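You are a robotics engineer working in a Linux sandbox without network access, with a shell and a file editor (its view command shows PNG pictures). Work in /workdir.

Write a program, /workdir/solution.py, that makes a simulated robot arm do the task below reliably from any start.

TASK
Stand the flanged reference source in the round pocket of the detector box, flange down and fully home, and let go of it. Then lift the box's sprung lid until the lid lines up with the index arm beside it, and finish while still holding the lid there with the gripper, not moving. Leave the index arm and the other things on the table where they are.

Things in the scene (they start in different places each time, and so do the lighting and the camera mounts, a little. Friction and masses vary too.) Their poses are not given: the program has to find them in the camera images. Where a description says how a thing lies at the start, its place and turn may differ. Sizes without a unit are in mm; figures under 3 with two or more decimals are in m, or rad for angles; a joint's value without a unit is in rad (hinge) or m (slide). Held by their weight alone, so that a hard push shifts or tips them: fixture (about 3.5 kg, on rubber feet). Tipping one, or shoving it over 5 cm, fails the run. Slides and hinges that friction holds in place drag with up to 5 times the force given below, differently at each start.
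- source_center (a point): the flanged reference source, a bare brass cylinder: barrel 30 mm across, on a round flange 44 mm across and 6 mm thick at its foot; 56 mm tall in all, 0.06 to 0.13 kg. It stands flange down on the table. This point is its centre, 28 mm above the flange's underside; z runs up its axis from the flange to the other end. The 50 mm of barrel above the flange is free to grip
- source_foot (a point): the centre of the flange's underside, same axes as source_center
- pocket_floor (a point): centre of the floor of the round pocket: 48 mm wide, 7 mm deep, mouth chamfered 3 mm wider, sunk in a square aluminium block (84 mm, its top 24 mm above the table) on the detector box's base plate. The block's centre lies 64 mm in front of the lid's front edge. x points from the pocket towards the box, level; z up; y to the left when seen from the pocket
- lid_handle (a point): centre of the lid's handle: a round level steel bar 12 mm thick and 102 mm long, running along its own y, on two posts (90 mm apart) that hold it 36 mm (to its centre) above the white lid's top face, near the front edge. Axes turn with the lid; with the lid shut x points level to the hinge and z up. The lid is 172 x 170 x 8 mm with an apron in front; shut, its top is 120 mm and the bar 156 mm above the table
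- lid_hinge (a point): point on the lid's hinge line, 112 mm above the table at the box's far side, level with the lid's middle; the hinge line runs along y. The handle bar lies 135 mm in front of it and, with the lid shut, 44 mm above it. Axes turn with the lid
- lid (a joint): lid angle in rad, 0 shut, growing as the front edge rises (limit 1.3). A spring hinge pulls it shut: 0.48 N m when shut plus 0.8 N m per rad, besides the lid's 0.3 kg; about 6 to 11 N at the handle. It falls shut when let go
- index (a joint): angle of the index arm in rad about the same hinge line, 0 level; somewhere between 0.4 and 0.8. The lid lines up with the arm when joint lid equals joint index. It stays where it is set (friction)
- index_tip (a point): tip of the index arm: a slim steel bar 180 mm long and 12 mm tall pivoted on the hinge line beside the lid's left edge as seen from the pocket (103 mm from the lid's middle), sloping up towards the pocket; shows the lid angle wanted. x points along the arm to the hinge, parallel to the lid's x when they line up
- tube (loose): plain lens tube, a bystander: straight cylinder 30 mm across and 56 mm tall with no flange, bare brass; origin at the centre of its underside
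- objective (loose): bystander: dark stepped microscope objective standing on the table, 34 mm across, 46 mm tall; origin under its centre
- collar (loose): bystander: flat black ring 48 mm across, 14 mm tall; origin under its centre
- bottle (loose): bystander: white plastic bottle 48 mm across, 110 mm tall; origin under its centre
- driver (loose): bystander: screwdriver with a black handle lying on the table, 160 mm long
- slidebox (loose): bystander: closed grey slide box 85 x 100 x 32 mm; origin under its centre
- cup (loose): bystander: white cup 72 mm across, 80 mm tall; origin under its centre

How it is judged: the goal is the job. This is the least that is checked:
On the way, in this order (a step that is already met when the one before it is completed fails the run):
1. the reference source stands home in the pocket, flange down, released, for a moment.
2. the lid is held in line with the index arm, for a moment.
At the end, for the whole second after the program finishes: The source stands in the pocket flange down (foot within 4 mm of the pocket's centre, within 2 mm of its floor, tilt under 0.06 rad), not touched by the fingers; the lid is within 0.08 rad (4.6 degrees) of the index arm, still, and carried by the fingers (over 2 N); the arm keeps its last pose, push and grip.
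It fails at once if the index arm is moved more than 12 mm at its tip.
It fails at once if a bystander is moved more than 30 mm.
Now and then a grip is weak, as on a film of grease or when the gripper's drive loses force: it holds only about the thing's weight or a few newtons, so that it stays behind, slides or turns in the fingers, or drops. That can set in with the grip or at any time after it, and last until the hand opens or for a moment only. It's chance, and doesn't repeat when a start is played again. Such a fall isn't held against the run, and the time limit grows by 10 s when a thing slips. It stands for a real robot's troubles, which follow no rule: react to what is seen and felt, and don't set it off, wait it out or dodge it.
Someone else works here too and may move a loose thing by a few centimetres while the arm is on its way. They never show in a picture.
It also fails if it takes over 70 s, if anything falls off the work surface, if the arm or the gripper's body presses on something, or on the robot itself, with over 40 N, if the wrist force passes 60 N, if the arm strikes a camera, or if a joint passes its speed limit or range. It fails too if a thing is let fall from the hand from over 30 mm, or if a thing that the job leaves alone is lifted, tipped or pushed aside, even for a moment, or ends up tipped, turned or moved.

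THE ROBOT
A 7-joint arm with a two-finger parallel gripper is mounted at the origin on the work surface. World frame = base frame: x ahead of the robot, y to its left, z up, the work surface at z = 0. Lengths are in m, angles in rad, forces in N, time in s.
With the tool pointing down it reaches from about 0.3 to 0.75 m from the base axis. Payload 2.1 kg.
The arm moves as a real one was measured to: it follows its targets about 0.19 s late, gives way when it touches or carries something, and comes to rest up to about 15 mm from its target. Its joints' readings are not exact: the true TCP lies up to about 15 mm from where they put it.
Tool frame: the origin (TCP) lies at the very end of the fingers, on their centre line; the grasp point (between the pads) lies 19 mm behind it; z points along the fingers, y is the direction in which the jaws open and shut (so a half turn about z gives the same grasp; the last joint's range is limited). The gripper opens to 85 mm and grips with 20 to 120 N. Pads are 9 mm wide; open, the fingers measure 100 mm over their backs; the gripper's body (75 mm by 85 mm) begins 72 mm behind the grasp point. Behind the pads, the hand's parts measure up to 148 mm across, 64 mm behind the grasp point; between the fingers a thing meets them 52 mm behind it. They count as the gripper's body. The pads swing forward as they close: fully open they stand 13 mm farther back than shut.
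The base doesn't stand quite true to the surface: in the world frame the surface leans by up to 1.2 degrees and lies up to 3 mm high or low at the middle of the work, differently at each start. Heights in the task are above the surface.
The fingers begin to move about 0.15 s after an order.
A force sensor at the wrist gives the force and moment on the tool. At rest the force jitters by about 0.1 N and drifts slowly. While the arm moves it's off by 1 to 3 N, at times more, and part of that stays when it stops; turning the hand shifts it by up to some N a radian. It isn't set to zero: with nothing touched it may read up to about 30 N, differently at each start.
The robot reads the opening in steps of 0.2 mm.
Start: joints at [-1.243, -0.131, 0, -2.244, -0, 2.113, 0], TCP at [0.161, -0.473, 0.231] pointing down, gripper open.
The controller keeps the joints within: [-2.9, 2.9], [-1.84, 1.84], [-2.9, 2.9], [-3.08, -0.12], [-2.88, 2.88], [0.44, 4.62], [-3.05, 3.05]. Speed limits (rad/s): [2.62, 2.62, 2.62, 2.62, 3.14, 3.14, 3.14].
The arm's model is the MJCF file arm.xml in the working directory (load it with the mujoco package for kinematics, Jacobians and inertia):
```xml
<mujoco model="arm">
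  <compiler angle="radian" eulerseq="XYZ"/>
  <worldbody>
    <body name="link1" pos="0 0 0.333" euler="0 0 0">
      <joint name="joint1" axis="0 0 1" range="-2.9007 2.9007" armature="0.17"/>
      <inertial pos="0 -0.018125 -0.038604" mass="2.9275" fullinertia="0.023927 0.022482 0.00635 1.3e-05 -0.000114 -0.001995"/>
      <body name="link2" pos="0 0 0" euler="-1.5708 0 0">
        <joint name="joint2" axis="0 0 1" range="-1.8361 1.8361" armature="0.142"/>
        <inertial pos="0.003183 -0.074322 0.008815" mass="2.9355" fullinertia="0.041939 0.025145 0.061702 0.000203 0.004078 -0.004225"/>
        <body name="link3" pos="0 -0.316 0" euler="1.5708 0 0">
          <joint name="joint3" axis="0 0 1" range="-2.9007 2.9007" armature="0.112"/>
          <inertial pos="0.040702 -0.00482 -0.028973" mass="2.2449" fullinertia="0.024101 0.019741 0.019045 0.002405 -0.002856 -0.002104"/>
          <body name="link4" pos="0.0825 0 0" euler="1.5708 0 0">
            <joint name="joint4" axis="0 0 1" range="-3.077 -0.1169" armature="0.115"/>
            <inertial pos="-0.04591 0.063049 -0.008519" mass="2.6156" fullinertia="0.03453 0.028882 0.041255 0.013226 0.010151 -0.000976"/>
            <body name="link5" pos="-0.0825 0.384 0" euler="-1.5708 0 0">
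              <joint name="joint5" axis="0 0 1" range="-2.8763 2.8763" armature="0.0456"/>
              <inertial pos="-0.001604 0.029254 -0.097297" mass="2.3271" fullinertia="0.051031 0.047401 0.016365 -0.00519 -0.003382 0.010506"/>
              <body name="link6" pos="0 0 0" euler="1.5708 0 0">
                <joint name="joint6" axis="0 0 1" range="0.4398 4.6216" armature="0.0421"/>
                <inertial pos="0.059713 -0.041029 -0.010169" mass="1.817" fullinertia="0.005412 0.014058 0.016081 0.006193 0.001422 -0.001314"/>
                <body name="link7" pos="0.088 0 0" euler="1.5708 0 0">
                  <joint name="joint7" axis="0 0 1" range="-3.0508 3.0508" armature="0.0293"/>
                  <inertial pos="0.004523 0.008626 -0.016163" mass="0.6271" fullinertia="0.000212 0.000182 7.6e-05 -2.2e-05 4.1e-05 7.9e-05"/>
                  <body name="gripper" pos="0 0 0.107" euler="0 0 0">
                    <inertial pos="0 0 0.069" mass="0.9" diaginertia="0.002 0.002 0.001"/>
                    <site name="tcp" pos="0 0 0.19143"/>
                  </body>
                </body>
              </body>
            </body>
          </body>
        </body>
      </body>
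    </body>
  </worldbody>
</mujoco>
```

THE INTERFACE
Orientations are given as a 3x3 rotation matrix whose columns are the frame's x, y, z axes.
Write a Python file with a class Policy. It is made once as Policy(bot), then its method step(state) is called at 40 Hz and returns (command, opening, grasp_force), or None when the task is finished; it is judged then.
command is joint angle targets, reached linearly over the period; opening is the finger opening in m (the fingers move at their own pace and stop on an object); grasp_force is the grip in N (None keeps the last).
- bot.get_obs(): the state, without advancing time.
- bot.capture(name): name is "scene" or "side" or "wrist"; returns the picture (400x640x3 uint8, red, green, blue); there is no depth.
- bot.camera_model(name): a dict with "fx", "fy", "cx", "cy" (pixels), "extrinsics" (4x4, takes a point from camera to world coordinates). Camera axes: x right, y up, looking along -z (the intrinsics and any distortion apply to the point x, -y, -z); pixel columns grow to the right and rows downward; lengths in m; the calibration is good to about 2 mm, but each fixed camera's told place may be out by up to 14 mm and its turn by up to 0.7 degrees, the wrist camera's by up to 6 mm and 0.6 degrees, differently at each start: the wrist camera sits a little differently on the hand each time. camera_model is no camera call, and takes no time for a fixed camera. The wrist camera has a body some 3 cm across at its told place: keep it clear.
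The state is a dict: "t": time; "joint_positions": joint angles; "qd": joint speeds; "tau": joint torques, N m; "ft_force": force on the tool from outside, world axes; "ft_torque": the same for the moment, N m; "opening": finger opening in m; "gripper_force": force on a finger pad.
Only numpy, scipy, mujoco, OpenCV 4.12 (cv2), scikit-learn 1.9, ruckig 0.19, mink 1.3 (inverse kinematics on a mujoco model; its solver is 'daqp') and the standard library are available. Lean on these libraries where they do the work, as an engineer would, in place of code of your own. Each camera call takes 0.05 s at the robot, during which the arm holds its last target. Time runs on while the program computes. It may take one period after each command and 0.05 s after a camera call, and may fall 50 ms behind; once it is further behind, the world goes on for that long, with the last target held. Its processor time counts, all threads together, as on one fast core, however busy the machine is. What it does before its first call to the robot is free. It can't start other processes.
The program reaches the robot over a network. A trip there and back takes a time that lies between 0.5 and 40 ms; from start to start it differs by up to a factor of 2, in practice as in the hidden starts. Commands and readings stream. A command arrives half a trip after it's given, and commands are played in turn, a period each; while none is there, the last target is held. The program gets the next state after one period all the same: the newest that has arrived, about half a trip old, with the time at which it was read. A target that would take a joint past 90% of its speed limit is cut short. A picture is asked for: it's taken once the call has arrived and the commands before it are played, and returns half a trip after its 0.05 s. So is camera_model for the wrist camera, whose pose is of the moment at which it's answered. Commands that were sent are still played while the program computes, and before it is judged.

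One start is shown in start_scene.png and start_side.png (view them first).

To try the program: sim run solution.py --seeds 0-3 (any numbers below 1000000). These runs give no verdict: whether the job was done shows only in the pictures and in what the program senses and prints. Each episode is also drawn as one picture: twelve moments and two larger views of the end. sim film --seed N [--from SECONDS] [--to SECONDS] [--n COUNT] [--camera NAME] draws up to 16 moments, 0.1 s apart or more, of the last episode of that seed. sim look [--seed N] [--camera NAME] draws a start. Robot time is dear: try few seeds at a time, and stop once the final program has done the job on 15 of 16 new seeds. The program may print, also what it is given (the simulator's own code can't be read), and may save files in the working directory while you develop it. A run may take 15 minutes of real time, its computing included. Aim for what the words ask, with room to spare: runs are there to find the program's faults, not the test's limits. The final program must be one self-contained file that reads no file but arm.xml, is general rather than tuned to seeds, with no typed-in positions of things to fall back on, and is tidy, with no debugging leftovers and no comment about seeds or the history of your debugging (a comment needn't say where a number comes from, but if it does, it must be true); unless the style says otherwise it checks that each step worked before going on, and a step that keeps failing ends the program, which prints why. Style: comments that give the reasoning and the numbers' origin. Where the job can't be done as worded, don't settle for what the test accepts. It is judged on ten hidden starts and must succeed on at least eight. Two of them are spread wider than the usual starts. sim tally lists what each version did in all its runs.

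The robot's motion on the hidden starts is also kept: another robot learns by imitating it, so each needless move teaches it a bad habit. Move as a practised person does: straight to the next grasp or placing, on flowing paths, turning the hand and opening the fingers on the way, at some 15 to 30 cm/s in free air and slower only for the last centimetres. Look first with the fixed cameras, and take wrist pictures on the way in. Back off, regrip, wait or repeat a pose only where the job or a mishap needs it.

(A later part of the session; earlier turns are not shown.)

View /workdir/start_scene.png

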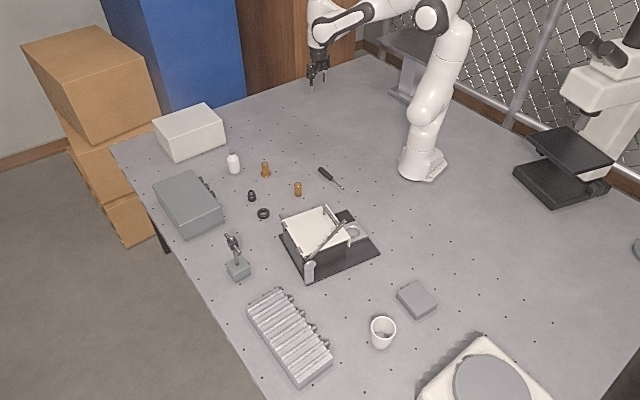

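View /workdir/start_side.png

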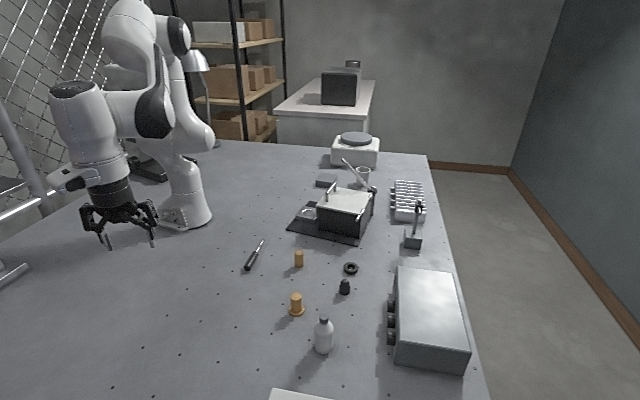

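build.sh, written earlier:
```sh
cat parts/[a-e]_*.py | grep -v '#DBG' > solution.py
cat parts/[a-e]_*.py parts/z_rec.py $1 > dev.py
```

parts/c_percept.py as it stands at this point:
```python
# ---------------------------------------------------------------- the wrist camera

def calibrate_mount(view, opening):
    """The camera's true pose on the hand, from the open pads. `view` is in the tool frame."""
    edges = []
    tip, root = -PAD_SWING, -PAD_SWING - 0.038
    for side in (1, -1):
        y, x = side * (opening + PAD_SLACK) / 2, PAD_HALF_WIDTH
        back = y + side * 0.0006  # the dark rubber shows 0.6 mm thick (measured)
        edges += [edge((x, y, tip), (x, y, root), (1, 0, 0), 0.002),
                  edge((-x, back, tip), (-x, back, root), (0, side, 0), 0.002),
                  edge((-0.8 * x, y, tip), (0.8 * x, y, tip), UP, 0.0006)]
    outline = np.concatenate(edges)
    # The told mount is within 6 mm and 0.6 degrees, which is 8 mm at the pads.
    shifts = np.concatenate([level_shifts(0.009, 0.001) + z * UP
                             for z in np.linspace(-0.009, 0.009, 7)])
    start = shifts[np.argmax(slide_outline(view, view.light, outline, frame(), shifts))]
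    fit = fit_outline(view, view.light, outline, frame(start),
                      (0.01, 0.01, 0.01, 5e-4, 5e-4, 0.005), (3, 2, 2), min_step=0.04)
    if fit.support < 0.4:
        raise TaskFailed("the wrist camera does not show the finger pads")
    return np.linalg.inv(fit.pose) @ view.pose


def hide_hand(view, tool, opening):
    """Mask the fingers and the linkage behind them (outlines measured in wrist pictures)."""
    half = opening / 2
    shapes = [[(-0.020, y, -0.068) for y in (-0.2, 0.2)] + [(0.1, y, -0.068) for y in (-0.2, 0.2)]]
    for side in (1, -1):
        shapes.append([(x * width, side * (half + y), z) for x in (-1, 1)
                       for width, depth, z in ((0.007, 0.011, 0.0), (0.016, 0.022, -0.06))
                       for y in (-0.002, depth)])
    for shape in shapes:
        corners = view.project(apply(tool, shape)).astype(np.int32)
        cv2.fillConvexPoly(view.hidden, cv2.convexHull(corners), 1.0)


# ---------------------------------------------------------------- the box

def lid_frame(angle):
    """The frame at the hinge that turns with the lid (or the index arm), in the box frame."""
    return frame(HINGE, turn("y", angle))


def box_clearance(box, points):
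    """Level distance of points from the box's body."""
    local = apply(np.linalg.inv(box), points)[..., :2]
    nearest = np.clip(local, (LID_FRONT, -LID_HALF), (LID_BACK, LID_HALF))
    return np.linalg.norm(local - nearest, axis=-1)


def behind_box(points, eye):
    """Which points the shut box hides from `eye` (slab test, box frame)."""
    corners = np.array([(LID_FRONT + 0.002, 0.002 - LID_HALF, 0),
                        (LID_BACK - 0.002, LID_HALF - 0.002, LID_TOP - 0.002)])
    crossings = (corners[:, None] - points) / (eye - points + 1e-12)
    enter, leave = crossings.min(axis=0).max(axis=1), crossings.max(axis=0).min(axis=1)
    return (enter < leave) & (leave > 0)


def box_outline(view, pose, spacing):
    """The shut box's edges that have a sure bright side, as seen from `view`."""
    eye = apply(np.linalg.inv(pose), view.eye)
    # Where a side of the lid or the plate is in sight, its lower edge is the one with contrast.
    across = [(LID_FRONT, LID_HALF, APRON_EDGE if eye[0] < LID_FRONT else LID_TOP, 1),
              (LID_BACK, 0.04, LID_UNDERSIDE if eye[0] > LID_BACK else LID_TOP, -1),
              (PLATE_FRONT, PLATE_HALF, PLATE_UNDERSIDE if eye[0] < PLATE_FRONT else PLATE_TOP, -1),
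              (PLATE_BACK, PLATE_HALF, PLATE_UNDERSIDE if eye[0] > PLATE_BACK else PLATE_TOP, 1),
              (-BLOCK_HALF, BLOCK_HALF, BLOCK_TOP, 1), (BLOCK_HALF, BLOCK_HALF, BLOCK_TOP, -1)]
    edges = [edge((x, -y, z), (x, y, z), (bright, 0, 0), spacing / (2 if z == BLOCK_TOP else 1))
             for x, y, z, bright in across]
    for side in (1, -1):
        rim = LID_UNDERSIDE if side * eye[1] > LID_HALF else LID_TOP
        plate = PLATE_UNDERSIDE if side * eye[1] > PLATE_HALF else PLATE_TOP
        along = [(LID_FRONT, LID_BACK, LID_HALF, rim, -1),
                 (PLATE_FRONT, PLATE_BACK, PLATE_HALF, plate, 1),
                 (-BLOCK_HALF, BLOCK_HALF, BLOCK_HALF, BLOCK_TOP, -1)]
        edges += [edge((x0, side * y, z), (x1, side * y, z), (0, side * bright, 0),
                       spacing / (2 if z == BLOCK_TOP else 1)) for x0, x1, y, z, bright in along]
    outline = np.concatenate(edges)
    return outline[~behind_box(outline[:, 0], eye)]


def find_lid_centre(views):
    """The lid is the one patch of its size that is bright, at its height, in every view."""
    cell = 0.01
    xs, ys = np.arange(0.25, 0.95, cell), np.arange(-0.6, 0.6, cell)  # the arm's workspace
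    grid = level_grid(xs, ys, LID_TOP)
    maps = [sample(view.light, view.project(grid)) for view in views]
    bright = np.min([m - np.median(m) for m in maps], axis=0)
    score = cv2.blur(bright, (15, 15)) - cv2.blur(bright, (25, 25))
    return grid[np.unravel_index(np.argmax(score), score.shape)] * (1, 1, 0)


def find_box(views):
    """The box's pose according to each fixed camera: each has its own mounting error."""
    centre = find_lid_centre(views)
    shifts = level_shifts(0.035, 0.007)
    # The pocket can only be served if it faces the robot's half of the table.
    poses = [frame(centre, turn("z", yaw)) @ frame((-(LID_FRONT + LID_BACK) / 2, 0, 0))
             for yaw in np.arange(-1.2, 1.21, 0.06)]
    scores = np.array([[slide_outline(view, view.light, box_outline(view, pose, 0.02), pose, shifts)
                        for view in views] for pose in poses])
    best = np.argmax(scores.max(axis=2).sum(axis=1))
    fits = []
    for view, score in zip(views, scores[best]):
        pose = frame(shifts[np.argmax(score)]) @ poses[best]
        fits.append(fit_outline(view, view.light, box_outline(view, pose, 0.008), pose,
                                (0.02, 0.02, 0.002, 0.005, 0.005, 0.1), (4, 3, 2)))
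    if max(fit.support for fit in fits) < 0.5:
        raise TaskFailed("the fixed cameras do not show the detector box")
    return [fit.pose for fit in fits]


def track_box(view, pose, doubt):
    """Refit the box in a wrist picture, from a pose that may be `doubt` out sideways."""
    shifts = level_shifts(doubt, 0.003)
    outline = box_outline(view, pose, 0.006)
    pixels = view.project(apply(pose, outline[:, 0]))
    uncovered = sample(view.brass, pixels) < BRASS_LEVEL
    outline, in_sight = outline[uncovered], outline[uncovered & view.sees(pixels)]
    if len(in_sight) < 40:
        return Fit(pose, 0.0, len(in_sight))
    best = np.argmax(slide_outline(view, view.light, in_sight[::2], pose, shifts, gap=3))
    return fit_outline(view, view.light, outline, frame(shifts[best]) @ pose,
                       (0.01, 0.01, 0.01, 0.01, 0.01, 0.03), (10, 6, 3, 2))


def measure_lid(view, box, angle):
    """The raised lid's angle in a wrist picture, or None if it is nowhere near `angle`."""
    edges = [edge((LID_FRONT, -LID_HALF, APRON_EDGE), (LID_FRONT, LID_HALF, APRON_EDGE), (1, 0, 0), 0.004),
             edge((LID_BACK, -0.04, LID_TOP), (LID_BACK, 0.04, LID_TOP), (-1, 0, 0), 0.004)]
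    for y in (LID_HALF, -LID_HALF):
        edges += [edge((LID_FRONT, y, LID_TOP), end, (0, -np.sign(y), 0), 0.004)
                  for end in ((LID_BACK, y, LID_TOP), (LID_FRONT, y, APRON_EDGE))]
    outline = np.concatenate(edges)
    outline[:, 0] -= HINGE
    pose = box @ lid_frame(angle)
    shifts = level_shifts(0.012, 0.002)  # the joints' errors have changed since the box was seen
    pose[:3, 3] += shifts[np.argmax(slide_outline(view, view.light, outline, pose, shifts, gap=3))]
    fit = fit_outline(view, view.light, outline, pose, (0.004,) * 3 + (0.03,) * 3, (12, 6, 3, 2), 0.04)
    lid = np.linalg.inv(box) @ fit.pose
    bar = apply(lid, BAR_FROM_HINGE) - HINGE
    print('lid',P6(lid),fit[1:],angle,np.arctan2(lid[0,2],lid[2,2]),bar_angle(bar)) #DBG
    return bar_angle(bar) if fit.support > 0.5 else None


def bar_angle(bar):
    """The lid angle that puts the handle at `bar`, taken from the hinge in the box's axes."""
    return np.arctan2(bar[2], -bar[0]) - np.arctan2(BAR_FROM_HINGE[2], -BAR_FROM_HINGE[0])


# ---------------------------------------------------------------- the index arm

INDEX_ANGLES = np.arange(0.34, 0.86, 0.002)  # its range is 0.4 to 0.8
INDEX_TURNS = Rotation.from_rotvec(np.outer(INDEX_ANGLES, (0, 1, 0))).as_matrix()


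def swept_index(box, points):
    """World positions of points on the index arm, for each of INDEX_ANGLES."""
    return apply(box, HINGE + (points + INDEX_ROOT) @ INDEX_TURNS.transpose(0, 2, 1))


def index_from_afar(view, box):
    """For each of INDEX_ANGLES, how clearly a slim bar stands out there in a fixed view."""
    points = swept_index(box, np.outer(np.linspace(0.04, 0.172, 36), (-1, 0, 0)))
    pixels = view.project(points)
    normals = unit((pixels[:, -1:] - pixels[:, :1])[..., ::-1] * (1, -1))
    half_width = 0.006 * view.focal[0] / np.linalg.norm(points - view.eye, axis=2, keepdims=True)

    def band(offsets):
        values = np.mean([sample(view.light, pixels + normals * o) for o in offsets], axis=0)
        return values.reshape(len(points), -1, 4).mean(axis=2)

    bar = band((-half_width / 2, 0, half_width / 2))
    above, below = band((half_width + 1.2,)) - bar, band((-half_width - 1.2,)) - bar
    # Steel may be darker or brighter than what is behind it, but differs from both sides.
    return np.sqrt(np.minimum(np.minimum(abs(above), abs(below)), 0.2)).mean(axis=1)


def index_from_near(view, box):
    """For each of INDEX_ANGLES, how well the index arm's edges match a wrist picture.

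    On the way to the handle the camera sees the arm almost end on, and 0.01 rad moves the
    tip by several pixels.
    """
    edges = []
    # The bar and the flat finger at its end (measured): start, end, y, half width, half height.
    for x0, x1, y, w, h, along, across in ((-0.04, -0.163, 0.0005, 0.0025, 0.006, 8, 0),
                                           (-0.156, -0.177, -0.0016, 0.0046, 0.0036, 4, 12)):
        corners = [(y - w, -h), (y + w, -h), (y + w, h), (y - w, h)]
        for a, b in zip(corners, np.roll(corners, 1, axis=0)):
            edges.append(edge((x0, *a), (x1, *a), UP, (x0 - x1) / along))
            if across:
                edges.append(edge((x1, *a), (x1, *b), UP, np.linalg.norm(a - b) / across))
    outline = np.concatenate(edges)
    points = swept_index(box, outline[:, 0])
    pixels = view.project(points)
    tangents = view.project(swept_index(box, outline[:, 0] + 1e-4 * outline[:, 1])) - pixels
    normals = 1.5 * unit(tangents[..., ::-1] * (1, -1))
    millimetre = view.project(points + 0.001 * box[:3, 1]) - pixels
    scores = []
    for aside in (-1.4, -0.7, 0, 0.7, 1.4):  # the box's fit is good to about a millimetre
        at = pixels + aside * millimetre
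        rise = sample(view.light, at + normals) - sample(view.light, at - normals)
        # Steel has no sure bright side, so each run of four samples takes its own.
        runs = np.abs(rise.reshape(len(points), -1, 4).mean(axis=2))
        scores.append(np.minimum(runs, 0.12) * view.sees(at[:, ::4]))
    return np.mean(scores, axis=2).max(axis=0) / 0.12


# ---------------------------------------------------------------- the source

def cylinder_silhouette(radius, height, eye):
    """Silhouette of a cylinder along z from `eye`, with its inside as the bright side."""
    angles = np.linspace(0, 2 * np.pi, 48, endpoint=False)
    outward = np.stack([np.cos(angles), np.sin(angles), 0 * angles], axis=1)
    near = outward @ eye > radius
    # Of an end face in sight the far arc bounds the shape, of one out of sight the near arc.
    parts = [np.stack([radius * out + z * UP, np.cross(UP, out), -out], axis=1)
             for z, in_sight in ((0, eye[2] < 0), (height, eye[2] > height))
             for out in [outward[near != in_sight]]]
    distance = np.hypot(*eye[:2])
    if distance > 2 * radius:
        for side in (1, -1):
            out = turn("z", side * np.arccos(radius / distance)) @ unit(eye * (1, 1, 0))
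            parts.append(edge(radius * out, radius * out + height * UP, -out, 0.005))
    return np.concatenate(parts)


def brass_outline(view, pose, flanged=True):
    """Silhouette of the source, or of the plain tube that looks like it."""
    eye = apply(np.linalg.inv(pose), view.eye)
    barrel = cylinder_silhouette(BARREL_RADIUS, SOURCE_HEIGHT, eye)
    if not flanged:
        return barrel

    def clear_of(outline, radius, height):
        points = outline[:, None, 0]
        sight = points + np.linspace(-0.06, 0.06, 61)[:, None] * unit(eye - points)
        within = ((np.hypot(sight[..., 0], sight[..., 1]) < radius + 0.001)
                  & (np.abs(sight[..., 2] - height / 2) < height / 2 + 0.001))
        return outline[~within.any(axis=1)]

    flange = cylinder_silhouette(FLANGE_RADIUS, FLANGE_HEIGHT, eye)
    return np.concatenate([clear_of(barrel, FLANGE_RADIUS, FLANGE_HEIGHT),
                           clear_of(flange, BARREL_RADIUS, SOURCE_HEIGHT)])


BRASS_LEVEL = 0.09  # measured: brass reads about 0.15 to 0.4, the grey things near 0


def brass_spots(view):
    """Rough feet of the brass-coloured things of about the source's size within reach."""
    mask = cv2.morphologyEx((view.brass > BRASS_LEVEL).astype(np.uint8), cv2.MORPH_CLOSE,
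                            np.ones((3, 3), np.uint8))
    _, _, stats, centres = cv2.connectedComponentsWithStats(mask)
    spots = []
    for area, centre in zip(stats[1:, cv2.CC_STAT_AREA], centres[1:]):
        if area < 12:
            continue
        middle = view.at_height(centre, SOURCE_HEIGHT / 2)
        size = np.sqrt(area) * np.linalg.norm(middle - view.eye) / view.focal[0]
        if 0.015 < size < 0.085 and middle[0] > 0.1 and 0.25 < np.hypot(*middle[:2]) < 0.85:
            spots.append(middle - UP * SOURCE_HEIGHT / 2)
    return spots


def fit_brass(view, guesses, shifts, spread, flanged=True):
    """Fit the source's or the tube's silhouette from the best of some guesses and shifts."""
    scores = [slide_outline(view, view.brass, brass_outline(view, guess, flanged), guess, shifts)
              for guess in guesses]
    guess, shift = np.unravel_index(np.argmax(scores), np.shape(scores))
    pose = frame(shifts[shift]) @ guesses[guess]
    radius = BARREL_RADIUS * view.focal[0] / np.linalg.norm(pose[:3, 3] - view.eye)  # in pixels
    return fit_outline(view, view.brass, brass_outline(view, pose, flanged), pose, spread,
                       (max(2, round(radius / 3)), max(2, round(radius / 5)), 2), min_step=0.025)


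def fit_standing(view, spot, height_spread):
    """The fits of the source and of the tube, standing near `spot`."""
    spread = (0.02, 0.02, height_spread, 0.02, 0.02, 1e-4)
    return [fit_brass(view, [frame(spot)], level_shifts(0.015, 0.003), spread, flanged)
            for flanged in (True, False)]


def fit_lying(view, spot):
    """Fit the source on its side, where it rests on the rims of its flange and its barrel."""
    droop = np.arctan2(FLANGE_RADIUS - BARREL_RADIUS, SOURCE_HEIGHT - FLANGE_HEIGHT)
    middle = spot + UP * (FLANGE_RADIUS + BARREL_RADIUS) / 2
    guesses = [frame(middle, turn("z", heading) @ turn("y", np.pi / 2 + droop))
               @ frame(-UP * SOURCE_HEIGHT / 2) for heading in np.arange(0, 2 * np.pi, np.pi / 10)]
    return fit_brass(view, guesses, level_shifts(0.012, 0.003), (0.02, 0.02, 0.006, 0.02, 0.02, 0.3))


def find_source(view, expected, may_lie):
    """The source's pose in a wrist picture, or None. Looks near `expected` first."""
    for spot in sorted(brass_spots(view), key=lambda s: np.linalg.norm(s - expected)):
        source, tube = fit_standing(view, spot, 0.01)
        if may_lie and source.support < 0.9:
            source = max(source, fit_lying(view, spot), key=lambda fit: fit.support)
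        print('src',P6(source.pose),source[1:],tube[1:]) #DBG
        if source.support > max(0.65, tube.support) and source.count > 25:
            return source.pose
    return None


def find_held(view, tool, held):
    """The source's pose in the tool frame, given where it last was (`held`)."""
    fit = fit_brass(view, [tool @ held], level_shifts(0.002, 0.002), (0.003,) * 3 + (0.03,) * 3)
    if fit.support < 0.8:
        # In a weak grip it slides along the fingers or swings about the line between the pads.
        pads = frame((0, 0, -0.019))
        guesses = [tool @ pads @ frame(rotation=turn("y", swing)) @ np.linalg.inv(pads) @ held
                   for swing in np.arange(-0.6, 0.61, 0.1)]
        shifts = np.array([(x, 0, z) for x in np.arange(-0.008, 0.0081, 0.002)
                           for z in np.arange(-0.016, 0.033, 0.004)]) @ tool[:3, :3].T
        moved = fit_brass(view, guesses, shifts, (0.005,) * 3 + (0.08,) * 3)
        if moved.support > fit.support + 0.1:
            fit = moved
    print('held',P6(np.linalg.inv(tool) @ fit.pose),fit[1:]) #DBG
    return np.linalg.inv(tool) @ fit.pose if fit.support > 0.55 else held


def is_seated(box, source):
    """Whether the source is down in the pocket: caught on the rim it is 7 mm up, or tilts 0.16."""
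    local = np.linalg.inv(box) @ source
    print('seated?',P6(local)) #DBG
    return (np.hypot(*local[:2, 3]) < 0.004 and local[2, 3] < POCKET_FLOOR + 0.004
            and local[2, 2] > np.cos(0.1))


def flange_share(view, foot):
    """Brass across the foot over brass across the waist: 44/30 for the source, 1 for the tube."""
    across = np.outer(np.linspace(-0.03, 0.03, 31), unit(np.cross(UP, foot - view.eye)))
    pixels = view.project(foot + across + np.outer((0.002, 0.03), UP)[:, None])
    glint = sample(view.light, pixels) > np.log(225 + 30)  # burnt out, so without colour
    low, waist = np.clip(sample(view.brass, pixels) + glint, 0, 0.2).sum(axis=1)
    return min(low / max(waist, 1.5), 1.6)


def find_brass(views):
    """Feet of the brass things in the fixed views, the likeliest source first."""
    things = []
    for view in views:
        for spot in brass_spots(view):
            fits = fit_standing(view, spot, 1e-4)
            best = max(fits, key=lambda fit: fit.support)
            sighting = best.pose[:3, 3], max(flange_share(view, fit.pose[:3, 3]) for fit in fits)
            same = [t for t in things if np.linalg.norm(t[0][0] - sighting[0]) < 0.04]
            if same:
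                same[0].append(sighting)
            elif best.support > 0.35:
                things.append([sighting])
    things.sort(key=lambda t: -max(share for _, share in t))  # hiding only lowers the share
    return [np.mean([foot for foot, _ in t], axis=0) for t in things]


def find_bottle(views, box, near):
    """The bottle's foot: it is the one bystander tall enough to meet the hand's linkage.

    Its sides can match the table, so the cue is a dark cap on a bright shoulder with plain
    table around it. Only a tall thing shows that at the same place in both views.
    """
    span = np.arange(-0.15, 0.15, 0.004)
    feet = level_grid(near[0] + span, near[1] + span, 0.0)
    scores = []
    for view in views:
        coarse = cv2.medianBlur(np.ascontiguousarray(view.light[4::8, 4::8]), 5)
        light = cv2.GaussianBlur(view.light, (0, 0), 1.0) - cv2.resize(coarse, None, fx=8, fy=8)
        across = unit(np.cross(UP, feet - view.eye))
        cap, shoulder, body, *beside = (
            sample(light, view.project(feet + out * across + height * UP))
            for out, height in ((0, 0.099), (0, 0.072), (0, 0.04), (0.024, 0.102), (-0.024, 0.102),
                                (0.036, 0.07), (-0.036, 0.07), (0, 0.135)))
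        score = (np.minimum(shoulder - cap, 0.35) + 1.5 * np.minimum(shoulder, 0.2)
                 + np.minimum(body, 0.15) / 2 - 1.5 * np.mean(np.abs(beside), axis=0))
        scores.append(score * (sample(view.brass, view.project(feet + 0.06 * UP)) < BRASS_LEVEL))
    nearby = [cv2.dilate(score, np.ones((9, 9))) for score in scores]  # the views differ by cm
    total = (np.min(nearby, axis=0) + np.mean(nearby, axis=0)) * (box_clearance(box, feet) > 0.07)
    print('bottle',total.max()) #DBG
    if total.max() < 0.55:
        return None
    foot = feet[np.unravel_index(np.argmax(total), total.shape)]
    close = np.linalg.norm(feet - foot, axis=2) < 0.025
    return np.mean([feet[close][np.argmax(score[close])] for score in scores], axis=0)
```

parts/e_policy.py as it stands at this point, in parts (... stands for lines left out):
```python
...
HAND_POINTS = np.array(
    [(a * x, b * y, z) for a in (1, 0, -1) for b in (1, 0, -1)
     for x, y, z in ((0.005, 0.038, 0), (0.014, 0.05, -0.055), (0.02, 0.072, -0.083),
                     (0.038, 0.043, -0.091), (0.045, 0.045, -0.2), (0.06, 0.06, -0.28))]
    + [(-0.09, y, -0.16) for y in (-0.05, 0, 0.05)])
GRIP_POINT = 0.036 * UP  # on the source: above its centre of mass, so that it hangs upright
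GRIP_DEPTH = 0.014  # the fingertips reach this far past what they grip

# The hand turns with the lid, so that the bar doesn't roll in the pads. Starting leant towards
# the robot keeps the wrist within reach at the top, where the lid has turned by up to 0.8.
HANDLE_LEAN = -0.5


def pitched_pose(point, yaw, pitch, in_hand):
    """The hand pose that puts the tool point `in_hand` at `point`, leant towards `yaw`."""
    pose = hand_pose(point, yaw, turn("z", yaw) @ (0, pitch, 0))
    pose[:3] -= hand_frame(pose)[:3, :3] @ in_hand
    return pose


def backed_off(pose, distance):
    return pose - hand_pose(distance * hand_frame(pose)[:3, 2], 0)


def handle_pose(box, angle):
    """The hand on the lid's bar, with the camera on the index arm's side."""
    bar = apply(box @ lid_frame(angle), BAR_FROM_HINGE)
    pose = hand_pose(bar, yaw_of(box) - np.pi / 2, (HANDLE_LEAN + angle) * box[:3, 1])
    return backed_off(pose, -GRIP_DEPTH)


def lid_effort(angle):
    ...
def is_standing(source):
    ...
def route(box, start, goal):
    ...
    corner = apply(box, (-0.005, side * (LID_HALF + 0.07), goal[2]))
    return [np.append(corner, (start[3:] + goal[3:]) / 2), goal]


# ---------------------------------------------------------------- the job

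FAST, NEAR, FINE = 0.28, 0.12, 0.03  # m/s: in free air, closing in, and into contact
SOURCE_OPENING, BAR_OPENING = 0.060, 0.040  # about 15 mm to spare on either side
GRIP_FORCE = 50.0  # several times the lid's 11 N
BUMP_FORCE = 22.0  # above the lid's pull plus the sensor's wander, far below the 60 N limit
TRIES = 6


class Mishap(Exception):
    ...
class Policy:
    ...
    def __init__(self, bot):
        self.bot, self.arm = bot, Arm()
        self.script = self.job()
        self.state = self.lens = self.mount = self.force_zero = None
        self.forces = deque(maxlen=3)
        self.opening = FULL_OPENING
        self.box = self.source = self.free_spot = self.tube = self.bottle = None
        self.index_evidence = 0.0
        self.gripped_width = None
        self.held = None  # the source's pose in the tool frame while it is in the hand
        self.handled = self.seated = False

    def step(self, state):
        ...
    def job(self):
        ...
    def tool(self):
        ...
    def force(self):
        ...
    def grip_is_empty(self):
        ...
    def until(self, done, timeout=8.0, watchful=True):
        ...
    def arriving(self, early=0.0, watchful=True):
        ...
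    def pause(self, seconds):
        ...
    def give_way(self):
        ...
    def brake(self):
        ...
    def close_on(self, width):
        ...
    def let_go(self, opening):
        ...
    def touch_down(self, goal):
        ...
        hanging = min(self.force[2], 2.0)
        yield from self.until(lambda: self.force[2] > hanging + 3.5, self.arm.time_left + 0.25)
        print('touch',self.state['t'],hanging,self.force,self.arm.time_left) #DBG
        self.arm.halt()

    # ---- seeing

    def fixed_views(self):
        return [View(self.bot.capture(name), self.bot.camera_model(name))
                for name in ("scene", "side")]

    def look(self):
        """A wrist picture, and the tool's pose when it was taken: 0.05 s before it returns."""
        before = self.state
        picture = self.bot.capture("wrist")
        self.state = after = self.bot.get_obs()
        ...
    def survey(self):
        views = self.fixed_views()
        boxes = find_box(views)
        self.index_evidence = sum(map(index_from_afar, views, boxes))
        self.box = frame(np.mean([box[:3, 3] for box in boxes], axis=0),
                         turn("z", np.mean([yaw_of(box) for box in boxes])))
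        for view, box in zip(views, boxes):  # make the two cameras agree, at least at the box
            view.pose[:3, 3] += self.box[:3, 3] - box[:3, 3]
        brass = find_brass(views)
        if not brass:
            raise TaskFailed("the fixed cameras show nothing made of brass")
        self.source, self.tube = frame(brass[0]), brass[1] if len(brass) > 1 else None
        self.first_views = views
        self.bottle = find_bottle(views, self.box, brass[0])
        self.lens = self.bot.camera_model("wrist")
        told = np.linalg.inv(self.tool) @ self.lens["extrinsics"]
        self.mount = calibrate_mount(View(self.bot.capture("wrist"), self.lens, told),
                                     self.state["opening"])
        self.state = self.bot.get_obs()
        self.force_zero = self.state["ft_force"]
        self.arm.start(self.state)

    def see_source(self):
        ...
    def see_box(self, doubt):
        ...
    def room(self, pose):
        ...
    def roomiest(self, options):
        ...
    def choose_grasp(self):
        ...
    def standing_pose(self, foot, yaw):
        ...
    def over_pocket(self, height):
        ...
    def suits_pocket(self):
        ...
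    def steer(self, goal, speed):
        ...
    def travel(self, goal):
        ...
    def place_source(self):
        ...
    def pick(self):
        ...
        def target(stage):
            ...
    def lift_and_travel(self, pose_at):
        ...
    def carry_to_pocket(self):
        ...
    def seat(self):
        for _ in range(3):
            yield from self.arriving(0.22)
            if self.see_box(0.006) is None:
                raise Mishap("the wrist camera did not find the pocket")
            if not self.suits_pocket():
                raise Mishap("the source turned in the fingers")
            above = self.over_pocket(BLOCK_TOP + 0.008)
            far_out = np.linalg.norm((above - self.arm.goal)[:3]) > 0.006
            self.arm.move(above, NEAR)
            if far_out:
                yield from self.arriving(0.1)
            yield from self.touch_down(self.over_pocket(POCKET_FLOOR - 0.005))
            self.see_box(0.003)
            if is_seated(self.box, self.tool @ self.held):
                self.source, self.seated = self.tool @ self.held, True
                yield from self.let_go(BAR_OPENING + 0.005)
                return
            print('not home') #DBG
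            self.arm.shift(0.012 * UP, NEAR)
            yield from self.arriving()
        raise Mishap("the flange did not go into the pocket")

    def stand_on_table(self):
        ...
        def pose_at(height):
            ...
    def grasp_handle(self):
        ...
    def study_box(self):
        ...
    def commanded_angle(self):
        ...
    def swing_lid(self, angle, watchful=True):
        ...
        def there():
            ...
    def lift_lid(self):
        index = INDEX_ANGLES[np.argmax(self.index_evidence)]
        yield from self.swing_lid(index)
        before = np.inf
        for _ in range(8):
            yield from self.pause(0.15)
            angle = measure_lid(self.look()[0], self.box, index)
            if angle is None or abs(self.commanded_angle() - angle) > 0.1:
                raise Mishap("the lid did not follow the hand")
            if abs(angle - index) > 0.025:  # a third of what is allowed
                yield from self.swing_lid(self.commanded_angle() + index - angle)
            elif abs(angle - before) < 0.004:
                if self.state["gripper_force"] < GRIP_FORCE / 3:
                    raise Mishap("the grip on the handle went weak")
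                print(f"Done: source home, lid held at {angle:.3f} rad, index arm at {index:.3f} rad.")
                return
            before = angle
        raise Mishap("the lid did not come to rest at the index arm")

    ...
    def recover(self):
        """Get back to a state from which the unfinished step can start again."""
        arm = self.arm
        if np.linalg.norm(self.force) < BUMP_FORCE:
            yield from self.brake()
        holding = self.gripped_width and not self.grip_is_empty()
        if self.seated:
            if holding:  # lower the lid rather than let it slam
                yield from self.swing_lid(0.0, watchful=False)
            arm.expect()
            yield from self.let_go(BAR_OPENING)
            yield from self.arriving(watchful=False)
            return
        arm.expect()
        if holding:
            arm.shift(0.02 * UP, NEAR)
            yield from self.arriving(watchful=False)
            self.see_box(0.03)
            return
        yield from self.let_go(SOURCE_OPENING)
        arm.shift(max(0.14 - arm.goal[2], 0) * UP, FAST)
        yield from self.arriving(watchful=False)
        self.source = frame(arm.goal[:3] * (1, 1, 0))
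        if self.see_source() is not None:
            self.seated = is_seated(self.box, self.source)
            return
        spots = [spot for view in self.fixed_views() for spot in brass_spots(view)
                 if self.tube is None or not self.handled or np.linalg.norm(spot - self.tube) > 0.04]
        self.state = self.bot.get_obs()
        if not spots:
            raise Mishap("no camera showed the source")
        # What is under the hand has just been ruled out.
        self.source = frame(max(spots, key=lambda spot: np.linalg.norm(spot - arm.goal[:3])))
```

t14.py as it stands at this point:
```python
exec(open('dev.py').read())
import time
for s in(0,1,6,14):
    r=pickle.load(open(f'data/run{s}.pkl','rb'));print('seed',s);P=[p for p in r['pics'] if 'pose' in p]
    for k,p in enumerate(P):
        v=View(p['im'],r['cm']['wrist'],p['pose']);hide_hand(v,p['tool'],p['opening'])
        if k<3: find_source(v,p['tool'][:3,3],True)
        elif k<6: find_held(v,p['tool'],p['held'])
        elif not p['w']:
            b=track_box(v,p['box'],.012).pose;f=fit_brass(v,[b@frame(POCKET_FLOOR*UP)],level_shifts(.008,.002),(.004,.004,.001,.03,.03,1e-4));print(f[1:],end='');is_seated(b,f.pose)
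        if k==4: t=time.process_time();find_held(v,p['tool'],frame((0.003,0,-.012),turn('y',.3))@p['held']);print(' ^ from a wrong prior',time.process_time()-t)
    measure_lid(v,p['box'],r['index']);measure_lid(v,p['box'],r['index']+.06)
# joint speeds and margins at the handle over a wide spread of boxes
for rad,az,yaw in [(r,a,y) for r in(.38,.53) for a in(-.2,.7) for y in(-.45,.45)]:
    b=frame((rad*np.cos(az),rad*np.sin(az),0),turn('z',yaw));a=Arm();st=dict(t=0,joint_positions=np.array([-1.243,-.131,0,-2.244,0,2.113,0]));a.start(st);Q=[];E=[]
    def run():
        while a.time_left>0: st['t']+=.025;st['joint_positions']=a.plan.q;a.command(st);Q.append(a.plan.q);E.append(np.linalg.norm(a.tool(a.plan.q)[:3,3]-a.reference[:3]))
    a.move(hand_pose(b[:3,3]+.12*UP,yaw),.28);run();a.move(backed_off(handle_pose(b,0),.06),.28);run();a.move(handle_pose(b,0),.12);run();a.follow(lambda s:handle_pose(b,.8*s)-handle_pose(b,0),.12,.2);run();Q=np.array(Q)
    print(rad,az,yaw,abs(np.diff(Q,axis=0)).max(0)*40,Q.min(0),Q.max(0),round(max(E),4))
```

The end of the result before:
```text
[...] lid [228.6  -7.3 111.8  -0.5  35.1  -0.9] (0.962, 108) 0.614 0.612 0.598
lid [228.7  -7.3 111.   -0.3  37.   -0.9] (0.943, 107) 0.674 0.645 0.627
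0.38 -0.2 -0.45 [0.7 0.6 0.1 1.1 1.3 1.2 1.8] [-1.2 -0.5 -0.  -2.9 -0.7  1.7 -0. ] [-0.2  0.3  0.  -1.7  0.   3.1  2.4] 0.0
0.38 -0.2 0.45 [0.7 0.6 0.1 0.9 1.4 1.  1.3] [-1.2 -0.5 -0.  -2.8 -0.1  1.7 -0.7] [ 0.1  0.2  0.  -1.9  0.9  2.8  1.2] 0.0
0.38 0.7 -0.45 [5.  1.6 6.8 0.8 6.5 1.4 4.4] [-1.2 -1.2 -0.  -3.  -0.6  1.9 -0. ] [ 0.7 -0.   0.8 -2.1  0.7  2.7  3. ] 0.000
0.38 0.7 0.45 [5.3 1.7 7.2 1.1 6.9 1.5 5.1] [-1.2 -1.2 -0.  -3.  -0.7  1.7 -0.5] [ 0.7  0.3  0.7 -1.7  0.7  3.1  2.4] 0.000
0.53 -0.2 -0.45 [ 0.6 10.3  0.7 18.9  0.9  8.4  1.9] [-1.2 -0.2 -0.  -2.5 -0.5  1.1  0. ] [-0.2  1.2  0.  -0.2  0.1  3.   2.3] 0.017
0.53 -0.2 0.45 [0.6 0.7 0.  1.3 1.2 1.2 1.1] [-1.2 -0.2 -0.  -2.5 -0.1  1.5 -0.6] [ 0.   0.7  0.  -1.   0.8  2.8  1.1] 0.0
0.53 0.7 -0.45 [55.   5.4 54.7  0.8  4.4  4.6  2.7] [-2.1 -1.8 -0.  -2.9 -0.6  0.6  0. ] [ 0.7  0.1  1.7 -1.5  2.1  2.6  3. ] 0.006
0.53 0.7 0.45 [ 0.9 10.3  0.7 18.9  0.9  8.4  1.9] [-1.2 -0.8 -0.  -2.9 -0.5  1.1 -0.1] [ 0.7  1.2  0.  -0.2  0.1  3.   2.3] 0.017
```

```bash
cd /workdir; python - <<'E'
s=open('parts/c_percept.py').read()
a=s.index("def measure_lid(");b=s.index("# ---------------------------------------------------------------- the index arm")
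s=s[:a]+'''def measure_lid(view, box, angle):
    """The raised lid's angle from a fixed camera, or None if it is nowhere near `angle`."""
    pose = box @ lid_frame(angle)
    eye = apply(np.linalg.inv(pose), view.eye) + HINGE
    near, front = np.sign(eye[1]) * LID_HALF, APRON_EDGE if eye[0] < LID_FRONT else LID_TOP
    # The near edge counts most: it stands against the box's dark inside.
    outline = np.concatenate([
        edge((LID_FRONT + 0.01, near, LID_UNDERSIDE), (LID_BACK - 0.025, near, LID_UNDERSIDE), UP, 0.002),
        edge((LID_FRONT, -near, LID_TOP), (LID_BACK, -near, LID_TOP), -UP, 0.008),
        edge((LID_FRONT, near, front), (LID_FRONT, -near, front), (1, 0, 0), 0.008)])
    outline[:, 0] -= HINGE
    fit = fit_outline(view, view.light, outline, pose, (0.003,) * 3 + (0.01, 0.1, 0.002), (4, 3, 2, 2))
    lid = np.linalg.inv(box) @ fit.pose
    print('lid',P6(lid),fit[1:],angle,np.arctan2(lid[0,2],lid[2,2])) #DBG
    return np.arctan2(lid[0, 2], lid[2, 2]) if fit.support > 0.5 else None


'''+s[b:]
s=s.replace("""        shapes.append([(x * width, side * (half + y), z) for x in (-1, 1)
                       for width, depth, z in ((0.007, 0.011, 0.0), (0.016, 0.022, -0.06))
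                       for y in (-0.002, depth)])""","""        shapes.append([(sign * x, side * (half + y), z) for sign in (-1, 1)
                       for x, y, z in ((0.006, 0.002, 0), (0.006, 0.011, 0),
                                       (0.006, 0.002, -0.06), (0.016, 0.022, -0.06))])""")
s=s.replace("""level_shifts(0.002, 0.002), (0.003,) * 3 + (0.03,) * 3)
    if fit.support < 0.8:""","""level_shifts(0.002, 0.001),
                    (0.002, 0.002, 0.001, 0.015, 0.015, 0.015))
    if fit.support < 0.75:""")
open('parts/c_percept.py','w').write(s)
s=open('parts/e_policy.py').read()
a=s.index("\n# The hand turns with the lid");b=s.index("\n\ndef pitched_pose")
s=s[:a]+s[b:]
s=s.replace('''def handle_pose(''','''def handle_lean(box):
    """The hand's lean on the shut lid's handle.

    It turns with the lid, so that the bar doesn't roll in the pads. The further off the box
    is, the more it must start leant towards the robot to be within reach at the top.
    """
    return -np.interp(np.hypot(*box[:2, 3]), (0.42, 0.52), (0.5, 0.72))


def handle_pose(''').replace("(HANDLE_LEAN + angle)","(handle_lean(box) + angle)").replace("HANDLE_LEAN","handle_lean(self.box)").replace("0.060, 0.040  # about 15 mm","0.060, 0.036  # 12 to 15 mm").replace("self.let_go(BAR_OPENING + 0.005)","self.let_go(2 * BARREL_RADIUS + 0.015)")
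s=s.replace("measure_lid(self.look()[0], self.box, index)",'measure_lid(self.fixed_view("side"), self.box_from_side, index)')
s=s.replace('''    def fixed_views(self):
        return [View(self.bot.capture(name), self.bot.camera_model(name))
                for name in ("scene", "side")]
''','''    def fixed_view(self, name):
        view = View(self.bot.capture(name), self.bot.camera_model(name))
        self.state = self.bot.get_obs()
        return view

    def fixed_views(self):
        return [self.fixed_view("scene"), self.fixed_view("side")]
''').replace("""> 0.04]
        self.state = self.bot.get_obs()
""","> 0.04]\n").replace("self.first_views = views","self.first_views, self.box_from_side = views, boxes[1]").replace("        self.index_evidence = 0.0\n","        self.first_views = self.box_from_side = self.index_evidence = None\n").replace("abs(angle - before) < 0.004","abs(angle - before) < 0.012")
open('parts/e_policy.py','w').write(s)
s=open('t14.py').read()
s=s.replace("    measure_lid(v,p['box'],r['index']);measure_lid(v,p['box'],r['index']+.06)","    b=find_box([View(p['im'],r['cm'][p['name']]) for p in r['pics'][:2]])[1];v=View(r['pics'][-2]['im'],r['cm']['side']);[measure_lid(v,b,r['index']+x) for x in(0,.06,-.06)]").replace("if k<3: find_source(v,p['tool'][:3,3],True)","if k<3: pass").replace("elif not p['w']:","elif 0:")
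s=s.replace("    a.move(hand_pose(b[:3,3]+.12","    a.move(hand_pose((.48,-.25,.1),-.3),.28);run();a.move(hand_pose(b[:3,3]+.12").replace("in(.38,.53)","in(.38,.45,.53)").replace("in(-.2,.7)","in(-.2,.6)")
open('t14.py','w').write(s)
E
sh build.sh; python t14.py | sed -E 's/([0-9]\.[0-9]{3})[0-9]+/\1/g'
```

```text
seed 0
held [ -0.8  -0.8  20.1 179.6  -0.2 -17.2] (0.766, 30)
held [  1.1   0.8  20.1 179.5  -0.2 -17.2] (0.678, 28)
held [  0.7   0.8  17.9 177.5  -0.2 -18.6] (0.774, 31)
 ^ from a wrong prior 0.023
held [  2.    1.7  23.8 178.9   0.5 -17.4] (0.774, 31)
lid [230.5  -0.9 111.   -0.2  47.3  -0.2] (0.836, 110) 0.806 0.825
lid [230.5  -0.8 110.5   0.6  48.1   0.4] (0.827, 110) 0.866 0.839
lid [228.4  -1.1 113.3  -1.2  46.7  -0.9] (0.818, 110) 0.746 0.814
seed 1
held [  -0.7    1.1   19.6 -180.    -0.   -17. ] (0.966, 30)
held [  -0.4    1.    19.7 -180.     0.   -17. ] (0.903, 31)
held [ -0.7   1.   18.6 178.3  -0.2 -17.2] (0.928, 28)
 ^ from a wrong prior 0.025
held [  -0.8    1.    19.3 -179.9   -0.1  -17. ] (0.933, 30)
lid [232.7  -1.2 108.6   0.2  37.5   0.1] (0.872, 110) 0.606 0.654
lid [232.6  -1.7 107.8  -0.6  37.6  -0.3] (0.881, 110) 0.666 0.657
lid [233.   -0.7 110.    1.1  37.1   0.7] (0.827, 110) 0.546 0.648
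seed 6
held [  0.7   1.   22.4 179.8  -0.  -20.1] (0.766, 30)
held [  2.2   0.8  22.2 179.4  -0.3 -20.1] (0.793, 29)
held [  1.3   0.7  17.3 178.3   5.4 -20.2] (0.714, 28)
 ^ from a wrong prior 0.022
held [  -0.5    1.5   22.2 -179.8    0.1  -20.1] (0.718, 32)
lid [230.7  -0.6 110.7  -0.1  47.7  -0.1] (0.8, 110) 0.830 0.833
lid [230.5  -0.5 110.7   0.2  48.    0.1] (0.809, 110) 0.890 0.837
lid [230.7  -0.7 110.7  -0.3  47.7  -0.2] (0.8, 110) 0.770 0.832
seed 14
held [  0.2   0.7  21.  179.2  -0.2 -11.4] (0.9, 30)
held [  0.5   0.9  21.1 179.1  -0.3 -11.4] (0.833, 30)
held [ -1.6  -0.1   9.2 176.   16.3 -11.9] (0.791, 24)
 ^ from a wrong prior 0.004
held [  0.2   0.7  21.  179.3  -0.2 -11.4] (0.933, 30)
lid [230.3  -0.7 110.6   0.1  35.1   0.1] (0.836, 110) 0.614 0.613
lid [230.4  -1.2 110.3  -0.3  35.1  -0.2] (0.836, 110) 0.674 0.612
lid [230.3  -0.3 110.8   0.5  35.2   0.3] (0.836, 110) 0.554 0.613
0.38 -0.2 -0.45 [0.5 0.7 0.1 1.1 1.3 1.2 1.8] [-1.2 -0.5 -0.  -2.9 -0.7  1.7 -0.2] [-0.2  0.3  0.  -1.7  0.   3.1  2.4] 0.0
0.38 -0.2 0.45 [0.5 0.7 0.1 0.9 1.4 1.  1.3] [-1.2 -0.5 -0.  -2.8 -0.1  1.7 -0.7] [ 0.1  0.2  0.  -1.9  0.9  2.8  1.2] 0.0
0.38 0.6 -0.45 [2.5 0.5 2.5 0.8 1.2 0.8 2. ] [-1.2 -0.5 -0.  -2.8 -0.6  1.8 -0.2] [ 0.6  0.2  0.7 -2.1  0.2  2.7  3. ] 0.0
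0.38 0.6 0.45 [0.8 0.7 0.1 1.1 1.  1.2 1.7] [-1.2 -0.5 -0.  -2.9 -0.5  1.7 -0.2] [ 0.6  0.3  0.  -1.7  0.   3.1  2.1] 0.0
0.45 -0.2 -0.45 [0.5 0.6 0.1 1.2 2.1 1.2 2.1] [-1.2 -0.3 -0.  -2.7 -1.1  1.7 -0.2] [-0.2  0.4  0.  -1.5  0.   3.1  2.7] 0.0
0.45 -0.2 0.45 [0.5 0.6 0.  1.  1.7 1.  1.6] [-1.2 -0.3 -0.  -2.7 -0.1  1.7 -0.7] [ 0.   0.3  0.  -1.6  1.1  2.8  1.2] 0.0
0.45 0.6 -0.45 [7.4 0.8 7.4 0.8 1.8 1.  2.1] [-1.2 -0.4  0.  -2.6 -0.7  1.9 -0.2] [ 0.6  0.2  1.3 -1.9  0.2  2.8  3. ] 0.000
0.45 0.6 0.45 [0.7 0.7 0.1 1.2 2.2 1.3 1.9] [-1.2 -0.3 -0.  -2.8 -1.   1.7 -0.2] [ 0.6  0.4  0.  -1.5  0.   3.2  2.5] 0.0
0.53 -0.2 -0.45 [21.8  5.8 21.7  1.5  6.5  5.9  5.5] [-2.9 -1.8 -0.  -2.5 -1.4  0.9 -0.2] [-0.2  0.2  2.2 -1.2  2.1  3.5  3. ] 0.001
0.53 -0.2 0.45 [0.5 0.5 0.  1.1 2.1 1.1 2. ] [-1.2 -0.1 -0.  -2.5 -0.   1.8 -0.6] [-0.   0.5  0.  -1.4  1.4  2.8  1.1] 0.0
0.53 0.6 -0.45 [44.9  5.5 44.6  1.   4.   4.9  2.8] [-2.  -1.8 -0.  -2.5 -0.8  0.8 -0.2] [ 0.7  0.2  1.7 -1.6  1.8  2.8  3. ] 0.016
0.53 0.6 0.45 [23.7  6.1 23.4  2.4 12.2  6.1 12. ] [-2.1 -1.8 -0.  -2.6 -1.5  0.8 -0.2] [ 0.6  0.2  2.5 -1.2  2.2  3.6  3. ] 0.004
```

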